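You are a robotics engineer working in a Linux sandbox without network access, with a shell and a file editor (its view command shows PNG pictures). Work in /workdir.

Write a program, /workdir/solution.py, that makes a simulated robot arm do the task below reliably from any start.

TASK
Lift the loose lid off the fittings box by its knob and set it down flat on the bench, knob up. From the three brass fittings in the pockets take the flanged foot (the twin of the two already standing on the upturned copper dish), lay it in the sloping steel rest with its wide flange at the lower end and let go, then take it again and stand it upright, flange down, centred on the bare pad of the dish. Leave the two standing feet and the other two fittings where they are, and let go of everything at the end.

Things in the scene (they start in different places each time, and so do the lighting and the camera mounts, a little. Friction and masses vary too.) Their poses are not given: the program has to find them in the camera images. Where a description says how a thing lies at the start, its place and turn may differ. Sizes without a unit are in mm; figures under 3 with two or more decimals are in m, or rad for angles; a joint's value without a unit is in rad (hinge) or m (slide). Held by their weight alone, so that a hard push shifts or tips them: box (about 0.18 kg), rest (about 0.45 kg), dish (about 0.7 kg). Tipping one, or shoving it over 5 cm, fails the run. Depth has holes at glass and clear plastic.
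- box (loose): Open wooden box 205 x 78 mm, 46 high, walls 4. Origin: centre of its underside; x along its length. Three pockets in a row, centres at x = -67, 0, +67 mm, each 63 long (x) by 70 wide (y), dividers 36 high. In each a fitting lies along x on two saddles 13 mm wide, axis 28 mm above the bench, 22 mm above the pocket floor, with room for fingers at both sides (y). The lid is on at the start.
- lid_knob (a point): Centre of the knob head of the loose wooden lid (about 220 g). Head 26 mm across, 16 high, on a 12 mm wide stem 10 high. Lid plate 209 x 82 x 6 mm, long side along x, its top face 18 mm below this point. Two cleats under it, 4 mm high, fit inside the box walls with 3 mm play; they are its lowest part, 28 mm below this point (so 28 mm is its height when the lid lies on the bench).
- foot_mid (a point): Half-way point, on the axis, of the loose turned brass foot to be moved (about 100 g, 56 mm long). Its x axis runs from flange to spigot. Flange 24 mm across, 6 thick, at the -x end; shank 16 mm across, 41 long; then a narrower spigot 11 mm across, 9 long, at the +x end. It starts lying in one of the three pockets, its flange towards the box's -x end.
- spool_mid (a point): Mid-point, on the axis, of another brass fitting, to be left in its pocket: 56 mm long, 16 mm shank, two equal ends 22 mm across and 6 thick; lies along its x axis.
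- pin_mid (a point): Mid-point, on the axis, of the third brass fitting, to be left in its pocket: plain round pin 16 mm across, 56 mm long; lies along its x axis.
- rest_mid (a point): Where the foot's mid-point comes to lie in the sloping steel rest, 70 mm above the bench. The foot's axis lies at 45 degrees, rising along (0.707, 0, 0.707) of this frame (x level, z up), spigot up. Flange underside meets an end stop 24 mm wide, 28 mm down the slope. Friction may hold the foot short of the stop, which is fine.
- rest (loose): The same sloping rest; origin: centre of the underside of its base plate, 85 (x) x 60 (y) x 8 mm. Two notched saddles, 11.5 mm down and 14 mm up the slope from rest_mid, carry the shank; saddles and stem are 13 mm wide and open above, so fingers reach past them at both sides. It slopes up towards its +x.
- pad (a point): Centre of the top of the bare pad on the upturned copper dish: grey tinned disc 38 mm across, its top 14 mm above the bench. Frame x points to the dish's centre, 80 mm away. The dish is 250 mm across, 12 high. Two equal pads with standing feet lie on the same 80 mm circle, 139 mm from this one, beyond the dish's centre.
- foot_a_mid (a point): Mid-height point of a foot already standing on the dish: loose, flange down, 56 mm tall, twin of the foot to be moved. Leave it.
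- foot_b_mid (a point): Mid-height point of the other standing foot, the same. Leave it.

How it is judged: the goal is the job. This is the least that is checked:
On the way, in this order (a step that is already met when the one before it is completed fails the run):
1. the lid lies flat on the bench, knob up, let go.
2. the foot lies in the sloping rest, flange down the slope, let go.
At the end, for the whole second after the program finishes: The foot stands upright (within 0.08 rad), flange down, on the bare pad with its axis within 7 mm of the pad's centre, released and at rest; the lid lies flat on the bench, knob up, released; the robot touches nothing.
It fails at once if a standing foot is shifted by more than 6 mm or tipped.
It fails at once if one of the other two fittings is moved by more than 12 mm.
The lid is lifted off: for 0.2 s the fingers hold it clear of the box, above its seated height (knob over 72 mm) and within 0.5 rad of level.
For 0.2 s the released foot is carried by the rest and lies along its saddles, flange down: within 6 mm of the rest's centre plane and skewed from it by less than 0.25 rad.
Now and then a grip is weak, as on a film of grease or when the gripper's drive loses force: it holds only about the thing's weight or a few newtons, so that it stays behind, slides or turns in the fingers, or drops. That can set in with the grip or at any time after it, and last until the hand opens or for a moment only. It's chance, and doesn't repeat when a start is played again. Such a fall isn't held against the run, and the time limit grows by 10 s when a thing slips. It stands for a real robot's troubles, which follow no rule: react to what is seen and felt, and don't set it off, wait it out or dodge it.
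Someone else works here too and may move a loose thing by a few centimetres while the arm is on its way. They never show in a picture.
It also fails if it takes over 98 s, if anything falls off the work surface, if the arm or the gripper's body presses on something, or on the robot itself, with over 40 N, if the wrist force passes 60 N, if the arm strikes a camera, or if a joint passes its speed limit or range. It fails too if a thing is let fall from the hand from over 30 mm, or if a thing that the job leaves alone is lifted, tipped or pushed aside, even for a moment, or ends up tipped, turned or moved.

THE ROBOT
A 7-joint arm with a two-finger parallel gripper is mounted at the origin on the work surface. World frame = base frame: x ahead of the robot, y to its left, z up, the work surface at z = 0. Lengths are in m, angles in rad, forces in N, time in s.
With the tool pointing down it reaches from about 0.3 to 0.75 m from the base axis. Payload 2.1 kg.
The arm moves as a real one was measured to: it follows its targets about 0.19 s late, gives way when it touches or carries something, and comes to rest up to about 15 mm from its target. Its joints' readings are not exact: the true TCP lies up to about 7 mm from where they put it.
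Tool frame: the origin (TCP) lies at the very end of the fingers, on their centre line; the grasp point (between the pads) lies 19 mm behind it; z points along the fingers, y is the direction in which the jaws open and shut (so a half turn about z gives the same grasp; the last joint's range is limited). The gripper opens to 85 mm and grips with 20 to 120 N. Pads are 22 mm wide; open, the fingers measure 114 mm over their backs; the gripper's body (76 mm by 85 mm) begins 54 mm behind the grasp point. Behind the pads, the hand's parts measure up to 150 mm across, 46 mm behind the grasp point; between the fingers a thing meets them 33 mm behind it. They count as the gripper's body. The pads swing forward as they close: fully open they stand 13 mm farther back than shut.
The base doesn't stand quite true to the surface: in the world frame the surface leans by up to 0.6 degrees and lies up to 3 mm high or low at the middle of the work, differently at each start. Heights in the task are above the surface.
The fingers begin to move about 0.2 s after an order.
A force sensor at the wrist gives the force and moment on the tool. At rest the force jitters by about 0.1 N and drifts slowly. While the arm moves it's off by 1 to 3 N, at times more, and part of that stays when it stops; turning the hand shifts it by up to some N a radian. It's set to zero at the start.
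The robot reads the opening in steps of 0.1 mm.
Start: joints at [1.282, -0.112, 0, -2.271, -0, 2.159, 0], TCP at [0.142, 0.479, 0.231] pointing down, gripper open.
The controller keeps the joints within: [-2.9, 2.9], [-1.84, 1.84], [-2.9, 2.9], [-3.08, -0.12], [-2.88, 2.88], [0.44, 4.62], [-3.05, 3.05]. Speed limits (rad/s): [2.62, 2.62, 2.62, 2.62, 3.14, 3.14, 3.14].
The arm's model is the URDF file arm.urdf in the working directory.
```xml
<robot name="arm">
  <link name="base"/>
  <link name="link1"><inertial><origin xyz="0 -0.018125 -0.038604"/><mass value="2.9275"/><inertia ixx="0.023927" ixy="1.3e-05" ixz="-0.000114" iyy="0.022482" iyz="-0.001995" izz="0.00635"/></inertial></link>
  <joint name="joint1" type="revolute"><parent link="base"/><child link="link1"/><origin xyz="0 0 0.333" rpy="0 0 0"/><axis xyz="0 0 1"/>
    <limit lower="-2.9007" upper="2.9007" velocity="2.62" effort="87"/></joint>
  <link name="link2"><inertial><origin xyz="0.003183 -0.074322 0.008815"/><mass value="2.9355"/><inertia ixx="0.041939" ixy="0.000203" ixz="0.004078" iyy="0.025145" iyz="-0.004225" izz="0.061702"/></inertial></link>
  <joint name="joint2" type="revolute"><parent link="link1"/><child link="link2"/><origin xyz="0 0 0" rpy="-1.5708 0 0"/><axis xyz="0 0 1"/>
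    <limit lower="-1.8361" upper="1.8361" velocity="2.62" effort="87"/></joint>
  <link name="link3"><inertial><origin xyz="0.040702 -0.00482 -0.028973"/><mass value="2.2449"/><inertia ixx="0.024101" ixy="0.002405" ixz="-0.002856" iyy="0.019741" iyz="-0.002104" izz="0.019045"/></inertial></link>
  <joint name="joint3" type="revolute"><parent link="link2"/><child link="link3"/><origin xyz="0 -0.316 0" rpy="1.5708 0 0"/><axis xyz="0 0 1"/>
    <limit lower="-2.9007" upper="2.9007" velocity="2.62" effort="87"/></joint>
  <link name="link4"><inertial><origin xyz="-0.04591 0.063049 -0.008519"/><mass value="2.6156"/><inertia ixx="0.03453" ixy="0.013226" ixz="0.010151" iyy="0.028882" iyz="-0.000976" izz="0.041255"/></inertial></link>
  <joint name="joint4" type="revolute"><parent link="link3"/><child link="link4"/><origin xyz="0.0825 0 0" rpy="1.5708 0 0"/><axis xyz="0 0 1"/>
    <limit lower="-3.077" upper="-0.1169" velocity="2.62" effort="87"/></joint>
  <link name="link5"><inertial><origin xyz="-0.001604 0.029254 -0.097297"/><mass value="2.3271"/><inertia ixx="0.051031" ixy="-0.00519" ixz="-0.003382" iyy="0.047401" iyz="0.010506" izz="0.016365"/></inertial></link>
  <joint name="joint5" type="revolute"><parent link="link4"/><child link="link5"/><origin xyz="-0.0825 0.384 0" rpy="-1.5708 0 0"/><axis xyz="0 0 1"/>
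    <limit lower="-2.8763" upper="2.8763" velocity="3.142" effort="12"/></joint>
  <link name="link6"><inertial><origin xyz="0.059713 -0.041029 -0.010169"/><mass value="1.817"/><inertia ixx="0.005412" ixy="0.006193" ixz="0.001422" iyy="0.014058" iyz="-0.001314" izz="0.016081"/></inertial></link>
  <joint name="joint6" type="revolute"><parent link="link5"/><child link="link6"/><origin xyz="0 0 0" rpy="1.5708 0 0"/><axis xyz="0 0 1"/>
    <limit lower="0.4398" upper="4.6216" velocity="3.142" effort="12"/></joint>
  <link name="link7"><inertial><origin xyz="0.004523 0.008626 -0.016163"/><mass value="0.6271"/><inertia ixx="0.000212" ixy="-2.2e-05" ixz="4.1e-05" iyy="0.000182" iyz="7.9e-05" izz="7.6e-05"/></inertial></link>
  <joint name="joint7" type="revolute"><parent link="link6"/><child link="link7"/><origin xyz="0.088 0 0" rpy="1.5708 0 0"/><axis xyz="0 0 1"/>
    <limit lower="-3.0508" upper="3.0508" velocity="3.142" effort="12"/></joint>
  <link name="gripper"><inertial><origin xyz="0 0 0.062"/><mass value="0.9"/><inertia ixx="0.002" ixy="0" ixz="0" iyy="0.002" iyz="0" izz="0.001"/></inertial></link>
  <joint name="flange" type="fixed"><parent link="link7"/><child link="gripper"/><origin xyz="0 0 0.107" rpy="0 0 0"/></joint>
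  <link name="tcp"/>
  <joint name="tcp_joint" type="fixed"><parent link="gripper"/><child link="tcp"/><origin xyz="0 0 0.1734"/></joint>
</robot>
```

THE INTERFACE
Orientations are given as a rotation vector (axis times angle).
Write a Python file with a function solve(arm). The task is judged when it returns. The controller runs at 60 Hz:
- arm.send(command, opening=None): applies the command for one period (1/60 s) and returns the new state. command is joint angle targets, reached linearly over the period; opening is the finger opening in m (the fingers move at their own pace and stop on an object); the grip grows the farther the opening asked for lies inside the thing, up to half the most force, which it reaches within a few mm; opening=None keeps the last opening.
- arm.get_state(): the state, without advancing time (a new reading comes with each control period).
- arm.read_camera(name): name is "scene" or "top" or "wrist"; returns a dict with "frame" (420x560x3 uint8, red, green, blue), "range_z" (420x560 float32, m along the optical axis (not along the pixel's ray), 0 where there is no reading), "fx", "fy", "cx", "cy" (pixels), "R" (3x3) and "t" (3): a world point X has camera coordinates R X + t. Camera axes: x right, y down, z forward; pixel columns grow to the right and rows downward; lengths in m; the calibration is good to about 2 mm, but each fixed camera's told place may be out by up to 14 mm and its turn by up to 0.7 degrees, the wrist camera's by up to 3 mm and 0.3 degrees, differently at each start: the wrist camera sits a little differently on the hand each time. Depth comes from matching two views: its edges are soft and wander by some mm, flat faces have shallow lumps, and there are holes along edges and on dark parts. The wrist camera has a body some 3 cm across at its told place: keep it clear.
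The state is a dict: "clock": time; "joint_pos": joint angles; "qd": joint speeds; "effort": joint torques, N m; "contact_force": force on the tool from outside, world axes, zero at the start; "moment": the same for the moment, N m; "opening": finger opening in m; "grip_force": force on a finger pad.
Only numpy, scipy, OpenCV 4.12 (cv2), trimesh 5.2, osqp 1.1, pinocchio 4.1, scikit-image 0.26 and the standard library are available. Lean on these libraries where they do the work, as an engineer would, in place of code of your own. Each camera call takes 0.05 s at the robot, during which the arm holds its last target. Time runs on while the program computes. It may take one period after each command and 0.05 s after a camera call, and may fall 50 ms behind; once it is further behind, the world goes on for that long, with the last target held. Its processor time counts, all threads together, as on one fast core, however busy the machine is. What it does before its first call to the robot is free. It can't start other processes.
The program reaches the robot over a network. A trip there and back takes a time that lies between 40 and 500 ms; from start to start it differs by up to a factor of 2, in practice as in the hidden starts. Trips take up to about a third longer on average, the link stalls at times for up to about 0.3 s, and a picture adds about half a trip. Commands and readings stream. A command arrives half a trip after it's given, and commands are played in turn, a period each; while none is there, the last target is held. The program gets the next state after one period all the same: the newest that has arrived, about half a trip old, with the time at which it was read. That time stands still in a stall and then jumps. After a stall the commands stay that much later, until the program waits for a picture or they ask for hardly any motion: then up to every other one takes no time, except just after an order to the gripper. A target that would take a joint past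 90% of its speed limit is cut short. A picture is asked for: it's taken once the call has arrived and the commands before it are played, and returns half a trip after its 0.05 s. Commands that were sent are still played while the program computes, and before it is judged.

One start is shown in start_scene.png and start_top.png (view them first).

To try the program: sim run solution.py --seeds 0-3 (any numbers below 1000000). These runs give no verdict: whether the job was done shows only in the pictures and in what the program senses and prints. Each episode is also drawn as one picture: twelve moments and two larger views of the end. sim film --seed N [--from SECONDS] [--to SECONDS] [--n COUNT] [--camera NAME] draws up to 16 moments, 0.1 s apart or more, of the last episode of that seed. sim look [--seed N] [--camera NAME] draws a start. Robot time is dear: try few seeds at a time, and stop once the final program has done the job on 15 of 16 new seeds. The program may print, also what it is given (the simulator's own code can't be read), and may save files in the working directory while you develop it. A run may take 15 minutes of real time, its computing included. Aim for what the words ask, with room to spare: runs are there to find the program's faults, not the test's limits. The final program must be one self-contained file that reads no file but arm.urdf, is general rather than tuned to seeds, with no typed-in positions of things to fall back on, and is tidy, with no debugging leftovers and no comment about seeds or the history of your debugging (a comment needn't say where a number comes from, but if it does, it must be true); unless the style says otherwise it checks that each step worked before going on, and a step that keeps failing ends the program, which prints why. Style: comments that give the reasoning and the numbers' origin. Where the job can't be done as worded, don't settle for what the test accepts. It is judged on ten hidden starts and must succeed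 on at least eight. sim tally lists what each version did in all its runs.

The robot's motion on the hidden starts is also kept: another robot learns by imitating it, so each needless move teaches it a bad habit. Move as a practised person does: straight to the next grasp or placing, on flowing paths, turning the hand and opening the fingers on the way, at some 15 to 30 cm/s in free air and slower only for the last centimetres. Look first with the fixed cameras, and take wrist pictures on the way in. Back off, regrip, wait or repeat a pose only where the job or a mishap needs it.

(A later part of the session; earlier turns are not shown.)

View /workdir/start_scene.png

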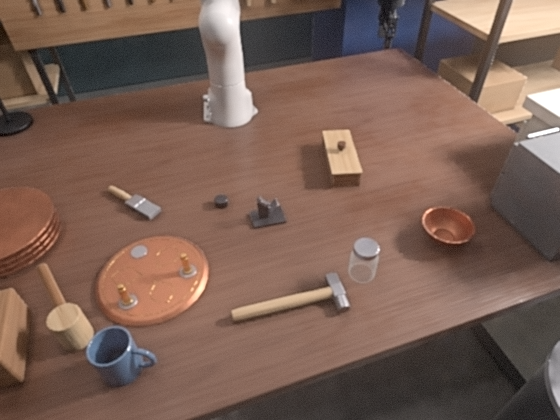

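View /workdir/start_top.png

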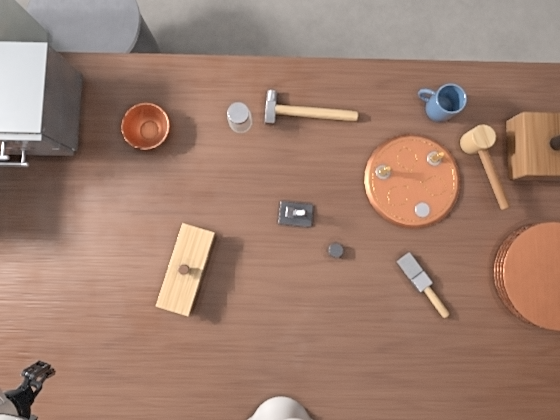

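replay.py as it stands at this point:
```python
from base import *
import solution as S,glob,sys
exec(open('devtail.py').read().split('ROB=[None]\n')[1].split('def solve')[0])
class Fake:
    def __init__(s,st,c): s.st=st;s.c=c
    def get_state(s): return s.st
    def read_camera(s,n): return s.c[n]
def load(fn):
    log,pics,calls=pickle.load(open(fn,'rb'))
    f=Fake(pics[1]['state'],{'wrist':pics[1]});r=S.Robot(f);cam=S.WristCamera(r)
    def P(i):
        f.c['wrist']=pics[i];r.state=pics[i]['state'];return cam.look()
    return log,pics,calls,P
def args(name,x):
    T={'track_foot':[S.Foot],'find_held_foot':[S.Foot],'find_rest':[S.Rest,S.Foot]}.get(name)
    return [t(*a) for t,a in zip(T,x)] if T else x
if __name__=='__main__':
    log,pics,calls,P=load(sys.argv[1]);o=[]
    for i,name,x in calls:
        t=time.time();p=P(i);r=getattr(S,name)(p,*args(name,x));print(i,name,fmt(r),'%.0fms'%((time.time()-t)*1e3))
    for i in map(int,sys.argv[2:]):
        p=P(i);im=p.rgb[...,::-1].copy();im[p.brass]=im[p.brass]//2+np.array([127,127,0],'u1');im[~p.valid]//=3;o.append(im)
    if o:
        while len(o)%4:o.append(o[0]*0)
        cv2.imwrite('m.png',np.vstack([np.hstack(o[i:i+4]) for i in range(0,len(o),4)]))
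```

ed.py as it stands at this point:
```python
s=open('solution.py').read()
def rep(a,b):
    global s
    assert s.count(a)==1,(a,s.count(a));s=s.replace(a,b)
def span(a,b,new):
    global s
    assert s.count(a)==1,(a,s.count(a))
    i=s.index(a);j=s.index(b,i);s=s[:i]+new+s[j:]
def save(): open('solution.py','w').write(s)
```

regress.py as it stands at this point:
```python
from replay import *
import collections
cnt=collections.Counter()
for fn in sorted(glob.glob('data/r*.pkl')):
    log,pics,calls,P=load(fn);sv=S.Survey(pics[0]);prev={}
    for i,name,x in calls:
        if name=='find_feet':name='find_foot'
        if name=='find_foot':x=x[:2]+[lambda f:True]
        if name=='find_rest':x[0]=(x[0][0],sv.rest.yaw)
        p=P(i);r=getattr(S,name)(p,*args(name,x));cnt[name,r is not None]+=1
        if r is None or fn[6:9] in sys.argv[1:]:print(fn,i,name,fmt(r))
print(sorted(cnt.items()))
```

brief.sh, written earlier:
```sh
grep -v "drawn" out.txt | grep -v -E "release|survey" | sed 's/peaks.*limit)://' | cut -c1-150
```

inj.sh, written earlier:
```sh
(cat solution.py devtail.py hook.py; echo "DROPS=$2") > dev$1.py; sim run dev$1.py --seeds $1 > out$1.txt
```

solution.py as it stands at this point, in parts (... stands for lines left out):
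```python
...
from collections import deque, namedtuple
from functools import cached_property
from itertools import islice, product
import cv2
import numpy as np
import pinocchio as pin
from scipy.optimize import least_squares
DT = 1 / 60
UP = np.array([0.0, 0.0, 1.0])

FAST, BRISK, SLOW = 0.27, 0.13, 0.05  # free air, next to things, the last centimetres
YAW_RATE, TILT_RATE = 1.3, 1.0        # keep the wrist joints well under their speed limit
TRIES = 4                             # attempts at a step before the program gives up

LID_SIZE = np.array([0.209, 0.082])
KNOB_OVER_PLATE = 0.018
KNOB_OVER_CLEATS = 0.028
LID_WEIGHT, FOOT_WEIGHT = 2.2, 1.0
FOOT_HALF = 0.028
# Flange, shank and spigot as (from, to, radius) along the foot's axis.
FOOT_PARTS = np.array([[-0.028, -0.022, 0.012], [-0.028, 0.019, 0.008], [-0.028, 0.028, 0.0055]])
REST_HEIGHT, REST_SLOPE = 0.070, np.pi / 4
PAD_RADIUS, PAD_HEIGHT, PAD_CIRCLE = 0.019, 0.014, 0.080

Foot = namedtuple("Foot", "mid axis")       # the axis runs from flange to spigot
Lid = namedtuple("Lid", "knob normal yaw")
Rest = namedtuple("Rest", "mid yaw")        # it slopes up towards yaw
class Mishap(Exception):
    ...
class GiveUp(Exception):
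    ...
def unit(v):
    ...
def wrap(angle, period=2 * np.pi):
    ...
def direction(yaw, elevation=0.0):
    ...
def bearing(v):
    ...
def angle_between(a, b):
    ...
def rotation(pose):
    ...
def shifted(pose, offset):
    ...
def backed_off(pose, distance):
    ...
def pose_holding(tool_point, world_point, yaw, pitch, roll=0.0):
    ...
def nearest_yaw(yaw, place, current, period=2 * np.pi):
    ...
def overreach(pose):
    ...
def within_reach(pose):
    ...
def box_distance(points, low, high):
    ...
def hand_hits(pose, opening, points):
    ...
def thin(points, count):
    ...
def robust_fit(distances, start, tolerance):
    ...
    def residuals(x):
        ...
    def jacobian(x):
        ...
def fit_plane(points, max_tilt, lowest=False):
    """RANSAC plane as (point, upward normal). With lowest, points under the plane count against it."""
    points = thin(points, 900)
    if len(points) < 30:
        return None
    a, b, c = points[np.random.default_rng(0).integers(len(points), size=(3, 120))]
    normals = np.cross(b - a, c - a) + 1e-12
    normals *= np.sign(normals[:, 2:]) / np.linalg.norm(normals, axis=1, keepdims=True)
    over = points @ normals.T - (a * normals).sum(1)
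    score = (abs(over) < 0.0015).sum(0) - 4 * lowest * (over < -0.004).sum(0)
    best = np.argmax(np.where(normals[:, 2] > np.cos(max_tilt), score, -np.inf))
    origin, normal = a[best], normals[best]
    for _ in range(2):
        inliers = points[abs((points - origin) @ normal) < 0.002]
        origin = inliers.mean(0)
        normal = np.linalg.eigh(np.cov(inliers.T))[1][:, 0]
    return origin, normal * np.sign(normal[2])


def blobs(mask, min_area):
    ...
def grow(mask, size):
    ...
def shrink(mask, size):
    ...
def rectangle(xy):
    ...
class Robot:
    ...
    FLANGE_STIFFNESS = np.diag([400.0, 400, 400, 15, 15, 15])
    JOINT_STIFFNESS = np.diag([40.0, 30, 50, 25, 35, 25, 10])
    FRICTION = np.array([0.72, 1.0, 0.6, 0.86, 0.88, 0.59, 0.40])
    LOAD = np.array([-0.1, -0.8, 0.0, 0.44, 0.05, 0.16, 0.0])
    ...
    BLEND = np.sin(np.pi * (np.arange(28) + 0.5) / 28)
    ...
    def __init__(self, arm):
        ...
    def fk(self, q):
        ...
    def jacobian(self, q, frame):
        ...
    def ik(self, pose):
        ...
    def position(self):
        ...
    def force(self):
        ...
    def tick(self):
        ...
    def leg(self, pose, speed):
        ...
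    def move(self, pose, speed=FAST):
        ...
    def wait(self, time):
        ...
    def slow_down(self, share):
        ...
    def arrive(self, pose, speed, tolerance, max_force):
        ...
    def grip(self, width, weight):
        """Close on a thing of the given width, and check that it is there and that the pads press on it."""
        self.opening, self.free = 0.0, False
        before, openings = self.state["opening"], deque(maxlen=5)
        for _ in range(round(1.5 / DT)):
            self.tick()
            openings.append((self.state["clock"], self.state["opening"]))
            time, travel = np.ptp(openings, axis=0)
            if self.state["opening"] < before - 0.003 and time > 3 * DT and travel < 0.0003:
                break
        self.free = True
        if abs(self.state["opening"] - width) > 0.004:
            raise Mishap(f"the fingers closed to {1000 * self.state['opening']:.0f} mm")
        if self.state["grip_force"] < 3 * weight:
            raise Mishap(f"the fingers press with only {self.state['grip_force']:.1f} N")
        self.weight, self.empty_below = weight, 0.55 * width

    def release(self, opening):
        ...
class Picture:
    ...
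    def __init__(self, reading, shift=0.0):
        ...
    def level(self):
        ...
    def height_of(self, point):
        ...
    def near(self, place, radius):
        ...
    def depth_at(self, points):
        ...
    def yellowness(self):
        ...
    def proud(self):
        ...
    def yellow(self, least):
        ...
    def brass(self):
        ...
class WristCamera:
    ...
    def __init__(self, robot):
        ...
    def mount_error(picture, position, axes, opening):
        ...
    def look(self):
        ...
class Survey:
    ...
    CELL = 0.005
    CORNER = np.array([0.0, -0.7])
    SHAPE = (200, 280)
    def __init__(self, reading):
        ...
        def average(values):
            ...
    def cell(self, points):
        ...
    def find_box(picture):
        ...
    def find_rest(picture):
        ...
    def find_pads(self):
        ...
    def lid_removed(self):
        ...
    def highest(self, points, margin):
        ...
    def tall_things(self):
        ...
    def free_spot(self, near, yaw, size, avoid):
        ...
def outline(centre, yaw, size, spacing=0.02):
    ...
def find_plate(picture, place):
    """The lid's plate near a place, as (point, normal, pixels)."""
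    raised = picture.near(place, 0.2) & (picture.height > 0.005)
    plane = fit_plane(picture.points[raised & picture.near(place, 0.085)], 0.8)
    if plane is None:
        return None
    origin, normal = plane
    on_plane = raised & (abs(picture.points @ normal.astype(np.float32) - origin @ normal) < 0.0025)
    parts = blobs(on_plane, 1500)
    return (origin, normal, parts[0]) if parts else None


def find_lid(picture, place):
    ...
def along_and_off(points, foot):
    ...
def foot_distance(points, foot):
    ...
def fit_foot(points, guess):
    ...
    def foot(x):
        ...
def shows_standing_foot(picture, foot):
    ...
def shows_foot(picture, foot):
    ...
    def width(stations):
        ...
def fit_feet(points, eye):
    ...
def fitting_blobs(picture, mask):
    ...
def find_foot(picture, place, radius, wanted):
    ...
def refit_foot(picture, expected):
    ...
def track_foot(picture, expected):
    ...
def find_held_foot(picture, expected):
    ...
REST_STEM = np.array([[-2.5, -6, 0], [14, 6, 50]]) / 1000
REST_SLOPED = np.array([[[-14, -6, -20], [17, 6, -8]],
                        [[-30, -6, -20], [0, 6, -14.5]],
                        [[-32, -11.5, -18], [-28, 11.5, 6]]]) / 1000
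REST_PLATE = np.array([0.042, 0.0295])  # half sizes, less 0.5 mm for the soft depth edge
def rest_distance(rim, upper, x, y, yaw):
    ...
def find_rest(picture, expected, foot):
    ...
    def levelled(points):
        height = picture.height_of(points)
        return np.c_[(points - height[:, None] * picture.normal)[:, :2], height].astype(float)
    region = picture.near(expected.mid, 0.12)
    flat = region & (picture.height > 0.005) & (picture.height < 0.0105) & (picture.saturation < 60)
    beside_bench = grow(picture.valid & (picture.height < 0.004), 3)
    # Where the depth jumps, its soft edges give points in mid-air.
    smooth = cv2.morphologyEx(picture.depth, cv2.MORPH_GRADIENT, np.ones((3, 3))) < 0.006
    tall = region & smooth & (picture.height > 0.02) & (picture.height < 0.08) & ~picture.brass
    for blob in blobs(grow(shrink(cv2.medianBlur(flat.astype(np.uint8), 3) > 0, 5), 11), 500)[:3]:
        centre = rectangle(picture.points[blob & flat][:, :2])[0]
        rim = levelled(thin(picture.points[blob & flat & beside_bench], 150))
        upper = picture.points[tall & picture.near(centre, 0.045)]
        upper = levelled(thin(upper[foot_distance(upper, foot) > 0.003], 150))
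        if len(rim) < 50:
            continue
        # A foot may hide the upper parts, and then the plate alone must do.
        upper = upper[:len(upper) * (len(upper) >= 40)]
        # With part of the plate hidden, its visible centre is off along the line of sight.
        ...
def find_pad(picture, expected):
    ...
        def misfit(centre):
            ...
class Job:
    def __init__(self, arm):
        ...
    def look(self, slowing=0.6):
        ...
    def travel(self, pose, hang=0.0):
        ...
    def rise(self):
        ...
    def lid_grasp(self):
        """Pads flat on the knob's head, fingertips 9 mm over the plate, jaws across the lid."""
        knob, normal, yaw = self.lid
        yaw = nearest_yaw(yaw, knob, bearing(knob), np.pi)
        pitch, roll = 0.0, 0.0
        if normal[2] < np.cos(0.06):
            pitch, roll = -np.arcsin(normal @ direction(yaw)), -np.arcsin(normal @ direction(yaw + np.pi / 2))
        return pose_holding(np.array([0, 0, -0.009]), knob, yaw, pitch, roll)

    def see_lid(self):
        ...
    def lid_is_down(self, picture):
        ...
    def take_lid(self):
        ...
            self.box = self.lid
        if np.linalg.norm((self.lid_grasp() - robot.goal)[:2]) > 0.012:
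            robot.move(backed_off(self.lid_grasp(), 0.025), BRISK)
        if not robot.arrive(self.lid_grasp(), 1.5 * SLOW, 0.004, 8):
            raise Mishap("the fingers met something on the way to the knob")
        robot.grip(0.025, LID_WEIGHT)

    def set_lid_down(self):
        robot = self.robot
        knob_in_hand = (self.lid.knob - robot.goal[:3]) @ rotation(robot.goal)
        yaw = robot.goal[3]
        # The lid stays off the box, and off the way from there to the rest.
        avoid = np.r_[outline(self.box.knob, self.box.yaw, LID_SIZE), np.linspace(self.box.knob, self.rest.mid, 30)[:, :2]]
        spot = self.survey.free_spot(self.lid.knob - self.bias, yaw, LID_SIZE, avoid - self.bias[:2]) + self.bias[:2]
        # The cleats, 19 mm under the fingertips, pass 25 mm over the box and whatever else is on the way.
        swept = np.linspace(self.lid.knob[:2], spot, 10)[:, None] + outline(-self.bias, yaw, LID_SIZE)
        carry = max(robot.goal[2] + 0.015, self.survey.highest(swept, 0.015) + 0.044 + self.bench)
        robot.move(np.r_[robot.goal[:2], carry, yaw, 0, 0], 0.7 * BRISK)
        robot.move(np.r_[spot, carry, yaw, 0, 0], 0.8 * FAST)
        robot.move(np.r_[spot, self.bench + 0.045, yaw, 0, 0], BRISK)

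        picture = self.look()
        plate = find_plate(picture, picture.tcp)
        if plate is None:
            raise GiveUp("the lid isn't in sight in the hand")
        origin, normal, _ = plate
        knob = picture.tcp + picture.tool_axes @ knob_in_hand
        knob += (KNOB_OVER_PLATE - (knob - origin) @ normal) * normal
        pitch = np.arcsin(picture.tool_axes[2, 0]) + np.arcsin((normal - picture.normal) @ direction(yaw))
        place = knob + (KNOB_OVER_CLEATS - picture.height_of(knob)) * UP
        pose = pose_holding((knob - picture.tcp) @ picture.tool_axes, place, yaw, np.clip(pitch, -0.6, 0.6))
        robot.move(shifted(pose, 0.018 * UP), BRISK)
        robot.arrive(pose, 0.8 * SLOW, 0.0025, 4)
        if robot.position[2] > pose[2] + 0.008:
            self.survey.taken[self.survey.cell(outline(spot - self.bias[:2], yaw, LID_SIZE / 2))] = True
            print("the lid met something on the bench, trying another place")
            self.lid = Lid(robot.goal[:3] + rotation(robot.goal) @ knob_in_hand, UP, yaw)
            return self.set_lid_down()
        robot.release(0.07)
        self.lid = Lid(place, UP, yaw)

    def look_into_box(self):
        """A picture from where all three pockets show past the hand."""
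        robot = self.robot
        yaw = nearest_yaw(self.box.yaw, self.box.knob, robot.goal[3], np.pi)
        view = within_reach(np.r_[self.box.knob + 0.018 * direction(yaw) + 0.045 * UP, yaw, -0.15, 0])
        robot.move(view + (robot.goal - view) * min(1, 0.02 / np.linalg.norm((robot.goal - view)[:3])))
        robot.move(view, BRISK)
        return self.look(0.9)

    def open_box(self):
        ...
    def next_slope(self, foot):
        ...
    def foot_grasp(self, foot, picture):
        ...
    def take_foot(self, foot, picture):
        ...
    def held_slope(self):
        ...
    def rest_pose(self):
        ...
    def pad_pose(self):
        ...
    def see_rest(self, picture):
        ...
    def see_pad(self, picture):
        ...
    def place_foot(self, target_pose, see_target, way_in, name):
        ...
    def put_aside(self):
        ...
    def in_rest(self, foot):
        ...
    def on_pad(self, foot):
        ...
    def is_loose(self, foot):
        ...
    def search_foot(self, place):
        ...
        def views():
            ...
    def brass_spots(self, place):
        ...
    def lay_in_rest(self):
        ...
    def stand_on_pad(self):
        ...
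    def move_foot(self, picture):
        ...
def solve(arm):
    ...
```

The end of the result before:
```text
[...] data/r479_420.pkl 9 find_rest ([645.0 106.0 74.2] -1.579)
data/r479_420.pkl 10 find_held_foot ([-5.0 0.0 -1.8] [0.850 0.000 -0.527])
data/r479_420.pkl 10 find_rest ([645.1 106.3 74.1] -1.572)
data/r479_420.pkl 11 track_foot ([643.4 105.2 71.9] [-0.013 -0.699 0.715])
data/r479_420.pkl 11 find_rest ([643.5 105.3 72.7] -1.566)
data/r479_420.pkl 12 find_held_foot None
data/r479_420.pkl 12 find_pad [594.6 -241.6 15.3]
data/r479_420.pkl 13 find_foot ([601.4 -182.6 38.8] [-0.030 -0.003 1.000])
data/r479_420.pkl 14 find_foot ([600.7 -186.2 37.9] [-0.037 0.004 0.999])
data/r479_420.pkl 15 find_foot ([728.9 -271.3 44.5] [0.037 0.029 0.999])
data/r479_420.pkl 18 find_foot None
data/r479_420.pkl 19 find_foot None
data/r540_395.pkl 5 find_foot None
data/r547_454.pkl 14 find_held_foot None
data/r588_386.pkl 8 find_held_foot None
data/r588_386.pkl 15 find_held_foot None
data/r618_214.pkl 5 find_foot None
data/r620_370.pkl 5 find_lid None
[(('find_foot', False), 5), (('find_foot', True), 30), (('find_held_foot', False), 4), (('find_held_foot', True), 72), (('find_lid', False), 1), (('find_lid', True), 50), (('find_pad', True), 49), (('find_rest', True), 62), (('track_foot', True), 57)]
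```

```bash
cd /workdir; python3 - <<'E'
from replay import *
for f,t,r in(('613_318',14.9,[.576,-.075,.07]),('507_378',15.3,[.588,-.063,.074])):
    log,pics,calls,P=load(f'data/r{f}.pkl')
    l=min(log,key=lambda l:abs(l[2]['clock']-t));print(f,fk(l[2]['joint_pos'])[0]-r,[(p['state']['clock']) for p in pics[7:9]])
log,pics,calls,P=load('data/r613_318.pkl');im=np.full((700,1400,3),255,'u1')
for k,i in enumerate((7,8)):
    p=P(i);m=p.near((.59,-.07),.08)&(p.height>.005)&(p.height<.08)
    for q,h in zip(p.points[m],p.height[m]):cv2.circle(im,(int(350+700*k-(q[1]+.075)*4e3),int(350-(q[0]-.59)*4e3)),1,(0,0,255) if h>.02 else (255,0,0))
    print(p.tcp,p.bench,p.normal)
cv2.imwrite('m.png',im)
E
```

View /workdir/m.png

```text
613_318 [-0.0103  0.1566  0.0556] [15.35, 16.0]
507_378 [-0.0321  0.146   0.0456] [15.95, 16.9167]
[ 0.5684 -0.0074  0.1275] [ 0.5546 -0.0294  0.0047] [-0.008   0.0024  1.    ]
[ 0.573  -0.0448  0.1248] [ 0.5398 -0.0621  0.0045] [-0.0069  0.0011  1.    ]
```

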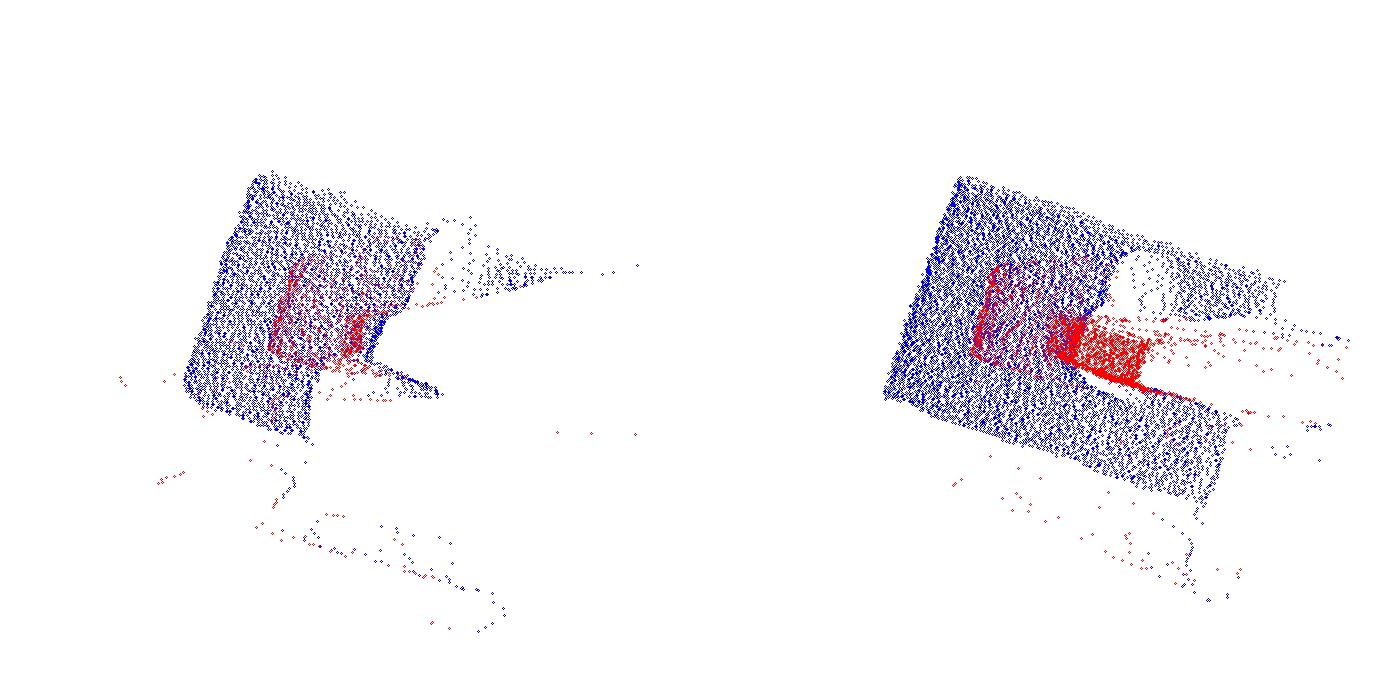

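```bash
cd /workdir; python3 - <<'E'
from ed import *
span("        # With part of the plate hidden","    return None\n\n\ndef find_pad",'''        # Part of the plate may be hidden too, so the fit starts once from each of its visible ends.
        along = direction(expected.yaw)[:2]
        ends = np.percentile((rim[:, :2] - centre) @ along, [5, 95]) + REST_PLATE[0] * np.array([1, -1])
        fits = [robust_fit(lambda p: rest_distance(rim, upper, *p), np.r_[centre + end * along, expected.yaw], 0.001)
                for end in ends]
        x, y, yaw = min(fits, key=lambda p: np.minimum(abs(rest_distance(rim, upper, *p)), 0.003).sum())
        good = abs(rest_distance(rim, upper, x, y, yaw)) < 0.002
        if good[:len(rim)].mean() > 0.7 and good[len(rim):].sum() >= 0.6 * len(upper) and abs(yaw - expected.yaw) < 0.7:
            base = np.array([x, y, 0])
            return Rest(base - picture.height_of(base) * UP + REST_HEIGHT * picture.normal, yaw)
''')
span("    def set_lid_down","    def look_into_box",'''    def carry_lid(self, yaw):
        """Lift the held lid and bring it over a free place on the bench."""
        robot = self.robot
        # The lid stays off the box, and off the way from there to the rest.
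        avoid = np.r_[outline(self.box.knob, self.box.yaw, LID_SIZE), np.linspace(self.box.knob, self.rest.mid, 30)[:, :2]]
        spot = self.survey.free_spot(robot.goal[:3] - self.bias, yaw, LID_SIZE, avoid - self.bias[:2]) + self.bias[:2]
        # The cleats, 19 mm under the fingertips, pass 25 mm over the box and whatever else is on the way.
        swept = np.linspace(robot.goal[:2], spot, 10)[:, None] + outline(-self.bias, yaw, LID_SIZE)
        carry = max(robot.goal[2] + 0.015, self.bench + self.survey.highest(swept, 0.015) + 0.044)
        robot.move(np.r_[robot.goal[:2], carry, yaw, 0, 0], 0.7 * BRISK)
        robot.move(np.r_[spot, carry, yaw, 0, 0], 0.8 * FAST)
        robot.move(np.r_[spot, self.bench + 0.045, yaw, 0, 0], BRISK)

    def set_lid_down(self):
        robot = self.robot
        yaw = robot.goal[3]
        for _ in range(TRIES):
            self.carry_lid(yaw)
            # The plate shows whether the lid has slid or tilted in the fingers.
            picture = self.look()
            knob, normal = picture.tcp + picture.tool_axes @ KNOB_IN_HAND, -picture.tool_axes[:, 2]
            plate = find_plate(picture, picture.tcp)
            if plate:
                origin, normal, _ = plate
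                knob += (KNOB_OVER_PLATE - (knob - origin) @ normal) * normal
            pitch = np.arcsin(picture.tool_axes[2, 0]) + np.arcsin((normal - picture.normal) @ direction(yaw))
            place = np.r_[robot.goal[:2], knob[2] + KNOB_OVER_CLEATS - picture.height_of(knob)]
            pose = pose_holding((knob - picture.tcp) @ picture.tool_axes, place, yaw, np.clip(pitch, -0.6, 0.6))
            robot.move(shifted(pose, 0.018 * UP), BRISK)
            robot.arrive(pose, 0.8 * SLOW, 0.0025, 4)
            if robot.position[2] < pose[2] + 0.008:
                robot.release(0.07)
                self.lid = Lid(place, UP, yaw)
                return
            print("lid: it met something on the bench, trying another place")
            self.survey.taken[self.survey.cell(outline(place - self.bias, yaw, LID_SIZE / 2))] = True
        raise GiveUp("the lid finds no free place on the bench")

''')
rep("KNOB_OVER_CLEATS = 0.028\n","KNOB_OVER_CLEATS = 0.028\nKNOB_IN_HAND = np.array([0, 0, -0.009])  # the pads cover the head, with their tips 9 mm over the plate\n")
rep("pose_holding(np.array([0, 0, -0.009]), knob,","pose_holding(KNOB_IN_HAND, knob,")
rep('"""Pads flat on the knob\'s head, fingertips 9 mm over the plate, jaws across the lid."""','"""Jaws across the lid, and square to it if it has come to lie tilted."""')
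rep("0.55 * width","0.4 * width")
save()
E
python3 regress.py 613 | grep -E "rest|None|True"
sh inj.sh 16 "{1:.72,3:.85}" & sh inj.sh 17 "{1:.8,3:1.05}" & sh inj.sh 18 "{2:.7,4:.65}" & sh inj.sh 15 "{3:1.6}" & wait; cat out1[5-8].txt > out.txt; sh brief.sh | grep -v -E "find_rest \(|find_pad \[| grip 0\.[0-9]*s"
```

```text
data/r407_292.pkl 5 find_foot None
data/r479_420.pkl 12 find_held_foot None
data/r479_420.pkl 18 find_foot None
data/r479_420.pkl 19 find_foot None
data/r540_395.pkl 5 find_foot None
data/r547_454.pkl 14 find_held_foot None
data/r588_386.pkl 8 find_held_foot None
data/r588_386.pkl 15 find_held_foot None
data/r613_318.pkl 7 find_rest ([591.6 -83.3 75.1] -1.921)
data/r613_318.pkl 8 find_rest ([591.6 -84.7 74.9] -1.888)
data/r613_318.pkl 9 find_rest ([591.0 -83.7 74.5] -1.901)
data/r613_318.pkl 10 find_rest ([589.1 -84.4 73.3] -1.887)
data/r618_214.pkl 5 find_foot None
data/r620_370.pkl 5 find_lid None
[(('find_foot', False), 5), (('find_foot', True), 30), (('find_held_foot', False), 4), (('find_held_foot', True), 72), (('find_lid', False), 1), (('find_lid', True), 50), (('find_pad', True), 49), (('find_rest', True), 62), (('track_foot', True), 57)]
seed 15: ran (32.14 s, 0.05 s of it while the program computed)
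   {'wrist_N': 4.53, 'joint_speed': 0.43}
  printed:
    id 479_420
    1.9 p2 find_lid ([483.9 414.5 76.1] [-0.021 -0.002 1.000] 3.103)
    2.7 p3 find_lid ([484.0 414.0 75.4] [-0.020 -0.001 1.000] 3.113)
    3.8    arrive 1.12s err [-1.1 -2.0 2.5] open 60.0 grip 0 pitch 0.00 True
    7.6    arrive 0.97s err [-0.1 -0.9 2.9] open 23.6 grip 59 pitch -0.00 True
    9.5 p5 find_foot ([488.6 412.4 32.0] [0.999 -0.030 0.011])
    10.4 p6 track_foot ([487.1 412.0 31.5] [0.999 -0.045 0.018])
    11.7    arrive 1.28s err [1.7 -0.0 2.1] open 30.0 grip 0 pitch -0.38 True
    14.3 p7 find_held_foot ([1.0 0.2 -7.7] [0.916 0.000 -0.402])
    15.2 p8 find_held_foot ([0.8 0.3 -7.5] [0.913 0.000 -0.407])
    16.2    arrive 1.05s err [-1.0 0.6 2.8] open 13.6 grip 60 pitch 0.37 True
    17.6 p9 track_foot ([643.5 105.2 71.6] [-0.009 -0.697 0.717])
    18.7    arrive 1.04s err [-0.6 -1.4 2.8] open 30.0 grip 0 pitch -0.39 True
    21.3 p10 find_held_foot None
    foot: it slipped out of the fingers
    23.2 p11 find_foot ([600.4 -181.2 38.7] [-0.010 -0.006 1.000])
    24.4 p12 track_foot ([604.4 -180.0 41.0] [-0.015 0.013 1.000])
    25.7    arrive 1.23s err [-2.3 0.3 2.6] open 30.0 grip 0 pitch -0.01 True
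    27.2 p13 find_held_foot ([-1.1 0.2 -3.9] [-0.014 0.000 -1.000])
    28.1 p14 find_held_foot ([-1.1 0.1 -3.8] [-0.018 0.000 -1.000])
    29.3    arrive 1.20s err [-0.6 -0.2 3.0] open 13.8 grip 59 pitch -0.02 True
    30.4 p15 track_foot ([593.2 -242.6 42.4] [-0.006 0.016 1.000])
    done: the lid lies on the bench and the foot stands on the pad
1 run
seed 16: ran (47.69 s, 0.12 s of it while the program computed)
   {'wrist_N': 5.45, 'joint_speed': 0.58}; upsets: ['rest was moved 20 mm at 2.3 s']
  printed:
    id 455_258
    2.1 p2 find_lid ([471.9 267.8 77.0] [-0.016 0.007 1.000] 3.072)
    3.0 p3 find_lid ([471.6 266.8 76.4] [-0.013 0.008 1.000] 3.075)
    4.1    arrive 1.18s err [-1.3 -1.5 2.4] open 60.0 grip 0 pitch 0.00 True
    lid: it slipped out of the fingers
    6.8 p4 find_lid ([473.0 265.5 76.3] [-0.014 0.008 1.000] 3.089)
    7.6 p5 find_lid ([472.4 266.0 76.4] [-0.013 0.008 1.000] 3.087)
    8.7    arrive 1.15s err [-1.3 -1.2 2.5] open 60.0 grip 0 pitch 0.00 True
    12.6    arrive 1.07s err [-1.3 -2.0 -0.2] open 23.6 grip 59 pitch 0.00 True
    14.4 p7 find_foot ([475.3 264.5 33.2] [0.999 -0.043 0.010])
    15.3 p8 track_foot ([475.8 264.4 32.7] [0.999 -0.052 0.015])
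    16.6    arrive 1.32s err [1.5 -0.7 2.1] open 30.0 grip 0 pitch -0.39 True
    foot: it slipped out of the fingers
    20.3 p9 find_foot ([539.4 184.6 14.5] [-0.817 0.567 -0.107])
    24.2 p10 track_foot ([540.6 189.0 15.8] [-0.821 0.558 -0.118])
    25.1 p11 track_foot ([539.7 190.2 15.7] [-0.817 0.565 -0.110])
    26.3    arrive 1.28s err [-2.0 0.2 4.1] open 30.0 grip 2 pitch -0.45 False
    foot: the fingers met something on the way to it
    27.8 p12 find_foot ([540.9 189.4 16.7] [-0.822 0.560 -0.107])
    28.9 p13 track_foot ([540.1 190.7 16.1] [-0.828 0.550 -0.108])
    29.7 p14 track_foot ([539.1 191.4 15.8] [-0.820 0.563 -0.108])
    31.0    arrive 1.32s err [-1.5 -0.7 2.1] open 30.0 grip 0 pitch -0.45 True
    35.1 p15 find_held_foot ([6.4 0.1 -3.8] [0.939 0.000 -0.343])
    36.1 p16 find_held_foot ([6.5 -0.1 -3.7] [0.941 0.000 -0.338])
    37.3    arrive 1.20s err [-1.8 0.1 2.4] open 12.8 grip 60 pitch 0.44 True
    38.8 p17 track_foot ([611.8 98.0 75.7] [0.392 -0.570 0.722])
    40.1    arrive 1.23s err [1.0 -1.2 2.4] open 30.0 grip 0 pitch -0.38 True
    42.8 p18 find_held_foot ([-3.9 -0.0 -4.5] [0.381 -0.000 -0.925])
    43.7 p19 find_held_foot ([-3.8 0.1 -4.5] [0.377 0.000 -0.926])
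    44.8    arrive 1.16s err [-1.1 0.5 2.7] open 13.8 grip 58 pitch 0.39 True
    45.9 p20 track_foot ([591.4 -269.0 50.8] [0.002 0.018 1.000])
    done: the lid lies on the bench and the foot stands on the pad
1 run
seed 17: ran (37.18 s, 0.12 s of it while the program computed)
   {'wrist_N': 4.71, 'joint_speed': 0.58}
  printed:
    id 478_315
    2.0 p2 find_lid ([496.6 302.0 78.1] [-0.016 -0.004 1.000] 0.021)
    2.8 p3 find_lid ([496.1 300.9 77.6] [-0.016 -0.006 1.000] 0.026)
    3.9    arrive 1.07s err [-1.1 -1.6 2.1] open 60.0 grip 0 pitch 0.00 True
    lid: it slipped out of the fingers
    6.4 p4 find_lid ([497.1 300.2 77.4] [-0.016 -0.002 1.000] 0.023)
    7.3 p5 find_lid ([496.6 300.5 77.5] [-0.016 -0.006 1.000] 0.021)
    8.3    arrive 1.04s err [-1.1 -1.5 2.4] open 60.0 grip 0 pitch 0.00 True
    12.1    arrive 1.06s err [-1.4 -1.9 0.5] open 23.6 grip 59 pitch 0.00 True
    13.9 p7 find_foot ([430.8 297.2 33.3] [1.000 0.015 0.024])
    15.0 p8 track_foot ([429.3 299.5 33.3] [1.000 0.013 0.015])
    16.4    arrive 1.38s err [1.7 -0.8 2.4] open 30.0 grip 0 pitch -0.39 True
    foot: it slipped out of the fingers
    19.9 p9 find_foot ([460.1 132.9 14.0] [0.884 -0.461 -0.084])
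    21.9 p10 track_foot ([459.8 132.3 13.7] [0.887 -0.455 -0.076])
    23.2    arrive 1.32s err [1.0 -0.7 0.8] open 24.0 grip 0 pitch -0.43 True
    25.9 p11 find_held_foot ([8.8 0.1 -7.3] [0.942 -0.000 -0.335])
    26.8 p12 find_held_foot ([8.5 0.0 -7.2] [0.943 0.000 -0.333])
    27.8    arrive 1.02s err [-0.1 1.0 2.2] open 13.4 grip 60 pitch 0.45 True
    29.2 p13 track_foot ([473.2 -88.2 72.6] [-0.341 -0.615 0.711])
    30.2    arrive 0.99s err [0.4 -0.2 2.6] open 30.0 grip 0 pitch -0.39 True
    32.7 p14 find_held_foot ([-3.1 -0.2 -4.9] [0.380 0.000 -0.925])
    33.4 p15 find_held_foot ([-3.1 -0.0 -4.9] [0.381 0.000 -0.925])
    34.5    arrive 1.03s err [-0.4 1.0 2.8] open 13.9 grip 59 pitch 0.39 True
    35.5 p16 track_foot ([446.0 -395.8 44.1] [0.009 0.008 1.000])
    done: the lid lies on the bench and the foot stands on the pad
1 run
seed 18: ran (36.77 s, 0.24 s of it while the program computed)
   {'wrist_N': 8.77, 'joint_speed': 0.42}; upsets: ['rest was moved 35 mm at 14.0 s']
  printed:
    id 485_393
    2.0 p2 find_lid ([483.3 384.2 77.4] [-0.024 0.004 1.000] 0.089)
    2.7 p3 find_lid ([483.5 383.1 76.9] [-0.022 0.001 1.000] 0.091)
    4.1    arrive 1.32s err [-1.0 -1.9 2.7] open 60.0 grip 0 pitch 0.00 True
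    7.9    arrive 1.02s err [-1.5 -1.9 0.8] open 23.6 grip 59 pitch 0.00 True
    9.7 p5 find_foot ([487.6 381.5 33.7] [0.997 0.075 0.030])
    10.6 p6 track_foot ([487.6 381.9 33.4] [0.996 0.087 0.031])
    11.9    arrive 1.23s err [1.8 -0.5 2.5] open 30.0 grip 0 pitch -0.38 True
    foot: it slipped out of the fingers
    15.0 p7 find_foot ([463.6 353.0 38.3] [-0.559 -0.266 0.785])
    17.2 p8 track_foot None
    17.2 p8 find_foot None
    foot: it is no longer in sight
    18.5 p9 find_foot ([466.7 355.0 40.9] [-0.550 -0.295 0.781])
    19.4 p10 track_foot ([465.1 357.2 41.1] [-0.563 -0.276 0.779])
    20.7    arrive 1.24s err [-0.4 -1.4 2.5] open 30.0 grip 0 pitch -0.05 True
    23.3 p11 find_held_foot ([12.6 -1.9 0.1] [-0.650 0.000 -0.760])
    23.3 p11 find_rest None
    24.0 p12 find_held_foot ([12.6 -1.9 0.1] [-0.656 0.000 -0.755])
    25.2 p13 find_held_foot ([12.8 -2.2 -0.0] [-0.658 0.000 -0.753])
    25.2 p13 find_rest None
    25.4    arrive 0.23s err [-5.3 7.0 13.0] open 16.3 grip 59 pitch 0.07 False
    foot: it met the rest too early, aiming again
    25.8 p14 find_held_foot ([12.8 -1.8 -0.2] [-0.658 0.000 -0.753])
    25.8 p14 find_rest None
    26.8    arrive 0.97s err [-0.7 3.8 11.8] open 16.3 grip 59 pitch 0.07 False
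    foot: it met the rest too early, aiming again
    27.2 p15 find_held_foot ([13.0 -1.6 -0.6] [-0.659 0.000 -0.752])
    27.2 p15 find_rest None
    28.1    arrive 0.89s err [0.3 3.4 11.8] open 16.3 grip 59 pitch 0.07 False
    foot: it met the rest too early, aiming again
    28.4 p16 find_held_foot ([13.8 -1.5 -0.6] [-0.653 0.000 -0.758])
    28.4 p16 find_rest None
    29.4    arrive 0.91s err [1.6 2.8 11.1] open 16.2 grip 58 pitch 0.07 False
    foot: it met the rest too early, aiming again
    29.8 p17 find_held_foot ([13.6 -1.8 -0.8] [-0.644 0.000 -0.765])
    29.8 p17 find_rest None
    30.7    arrive 0.97s err [1.3 1.8 10.6] open 16.0 grip 59 pitch 0.09 False
    foot: it met the rest too early, aiming again
    31.1 p18 find_held_foot ([13.7 -2.0 -0.8] [-0.646 0.000 -0.764])
    31.1 p18 find_rest None
    32.2    arrive 1.02s err [1.5 1.8 10.1] open 16.0 grip 59 pitch 0.08 False
    foot: it met the rest too early, aiming again
    35.0    arrive 1.57s err [-1.0 0.7 21.8] open 12.9 grip 59 pitch 0.00 False
    stopped: the foot couldn't be lined up with the rest
1 run
```

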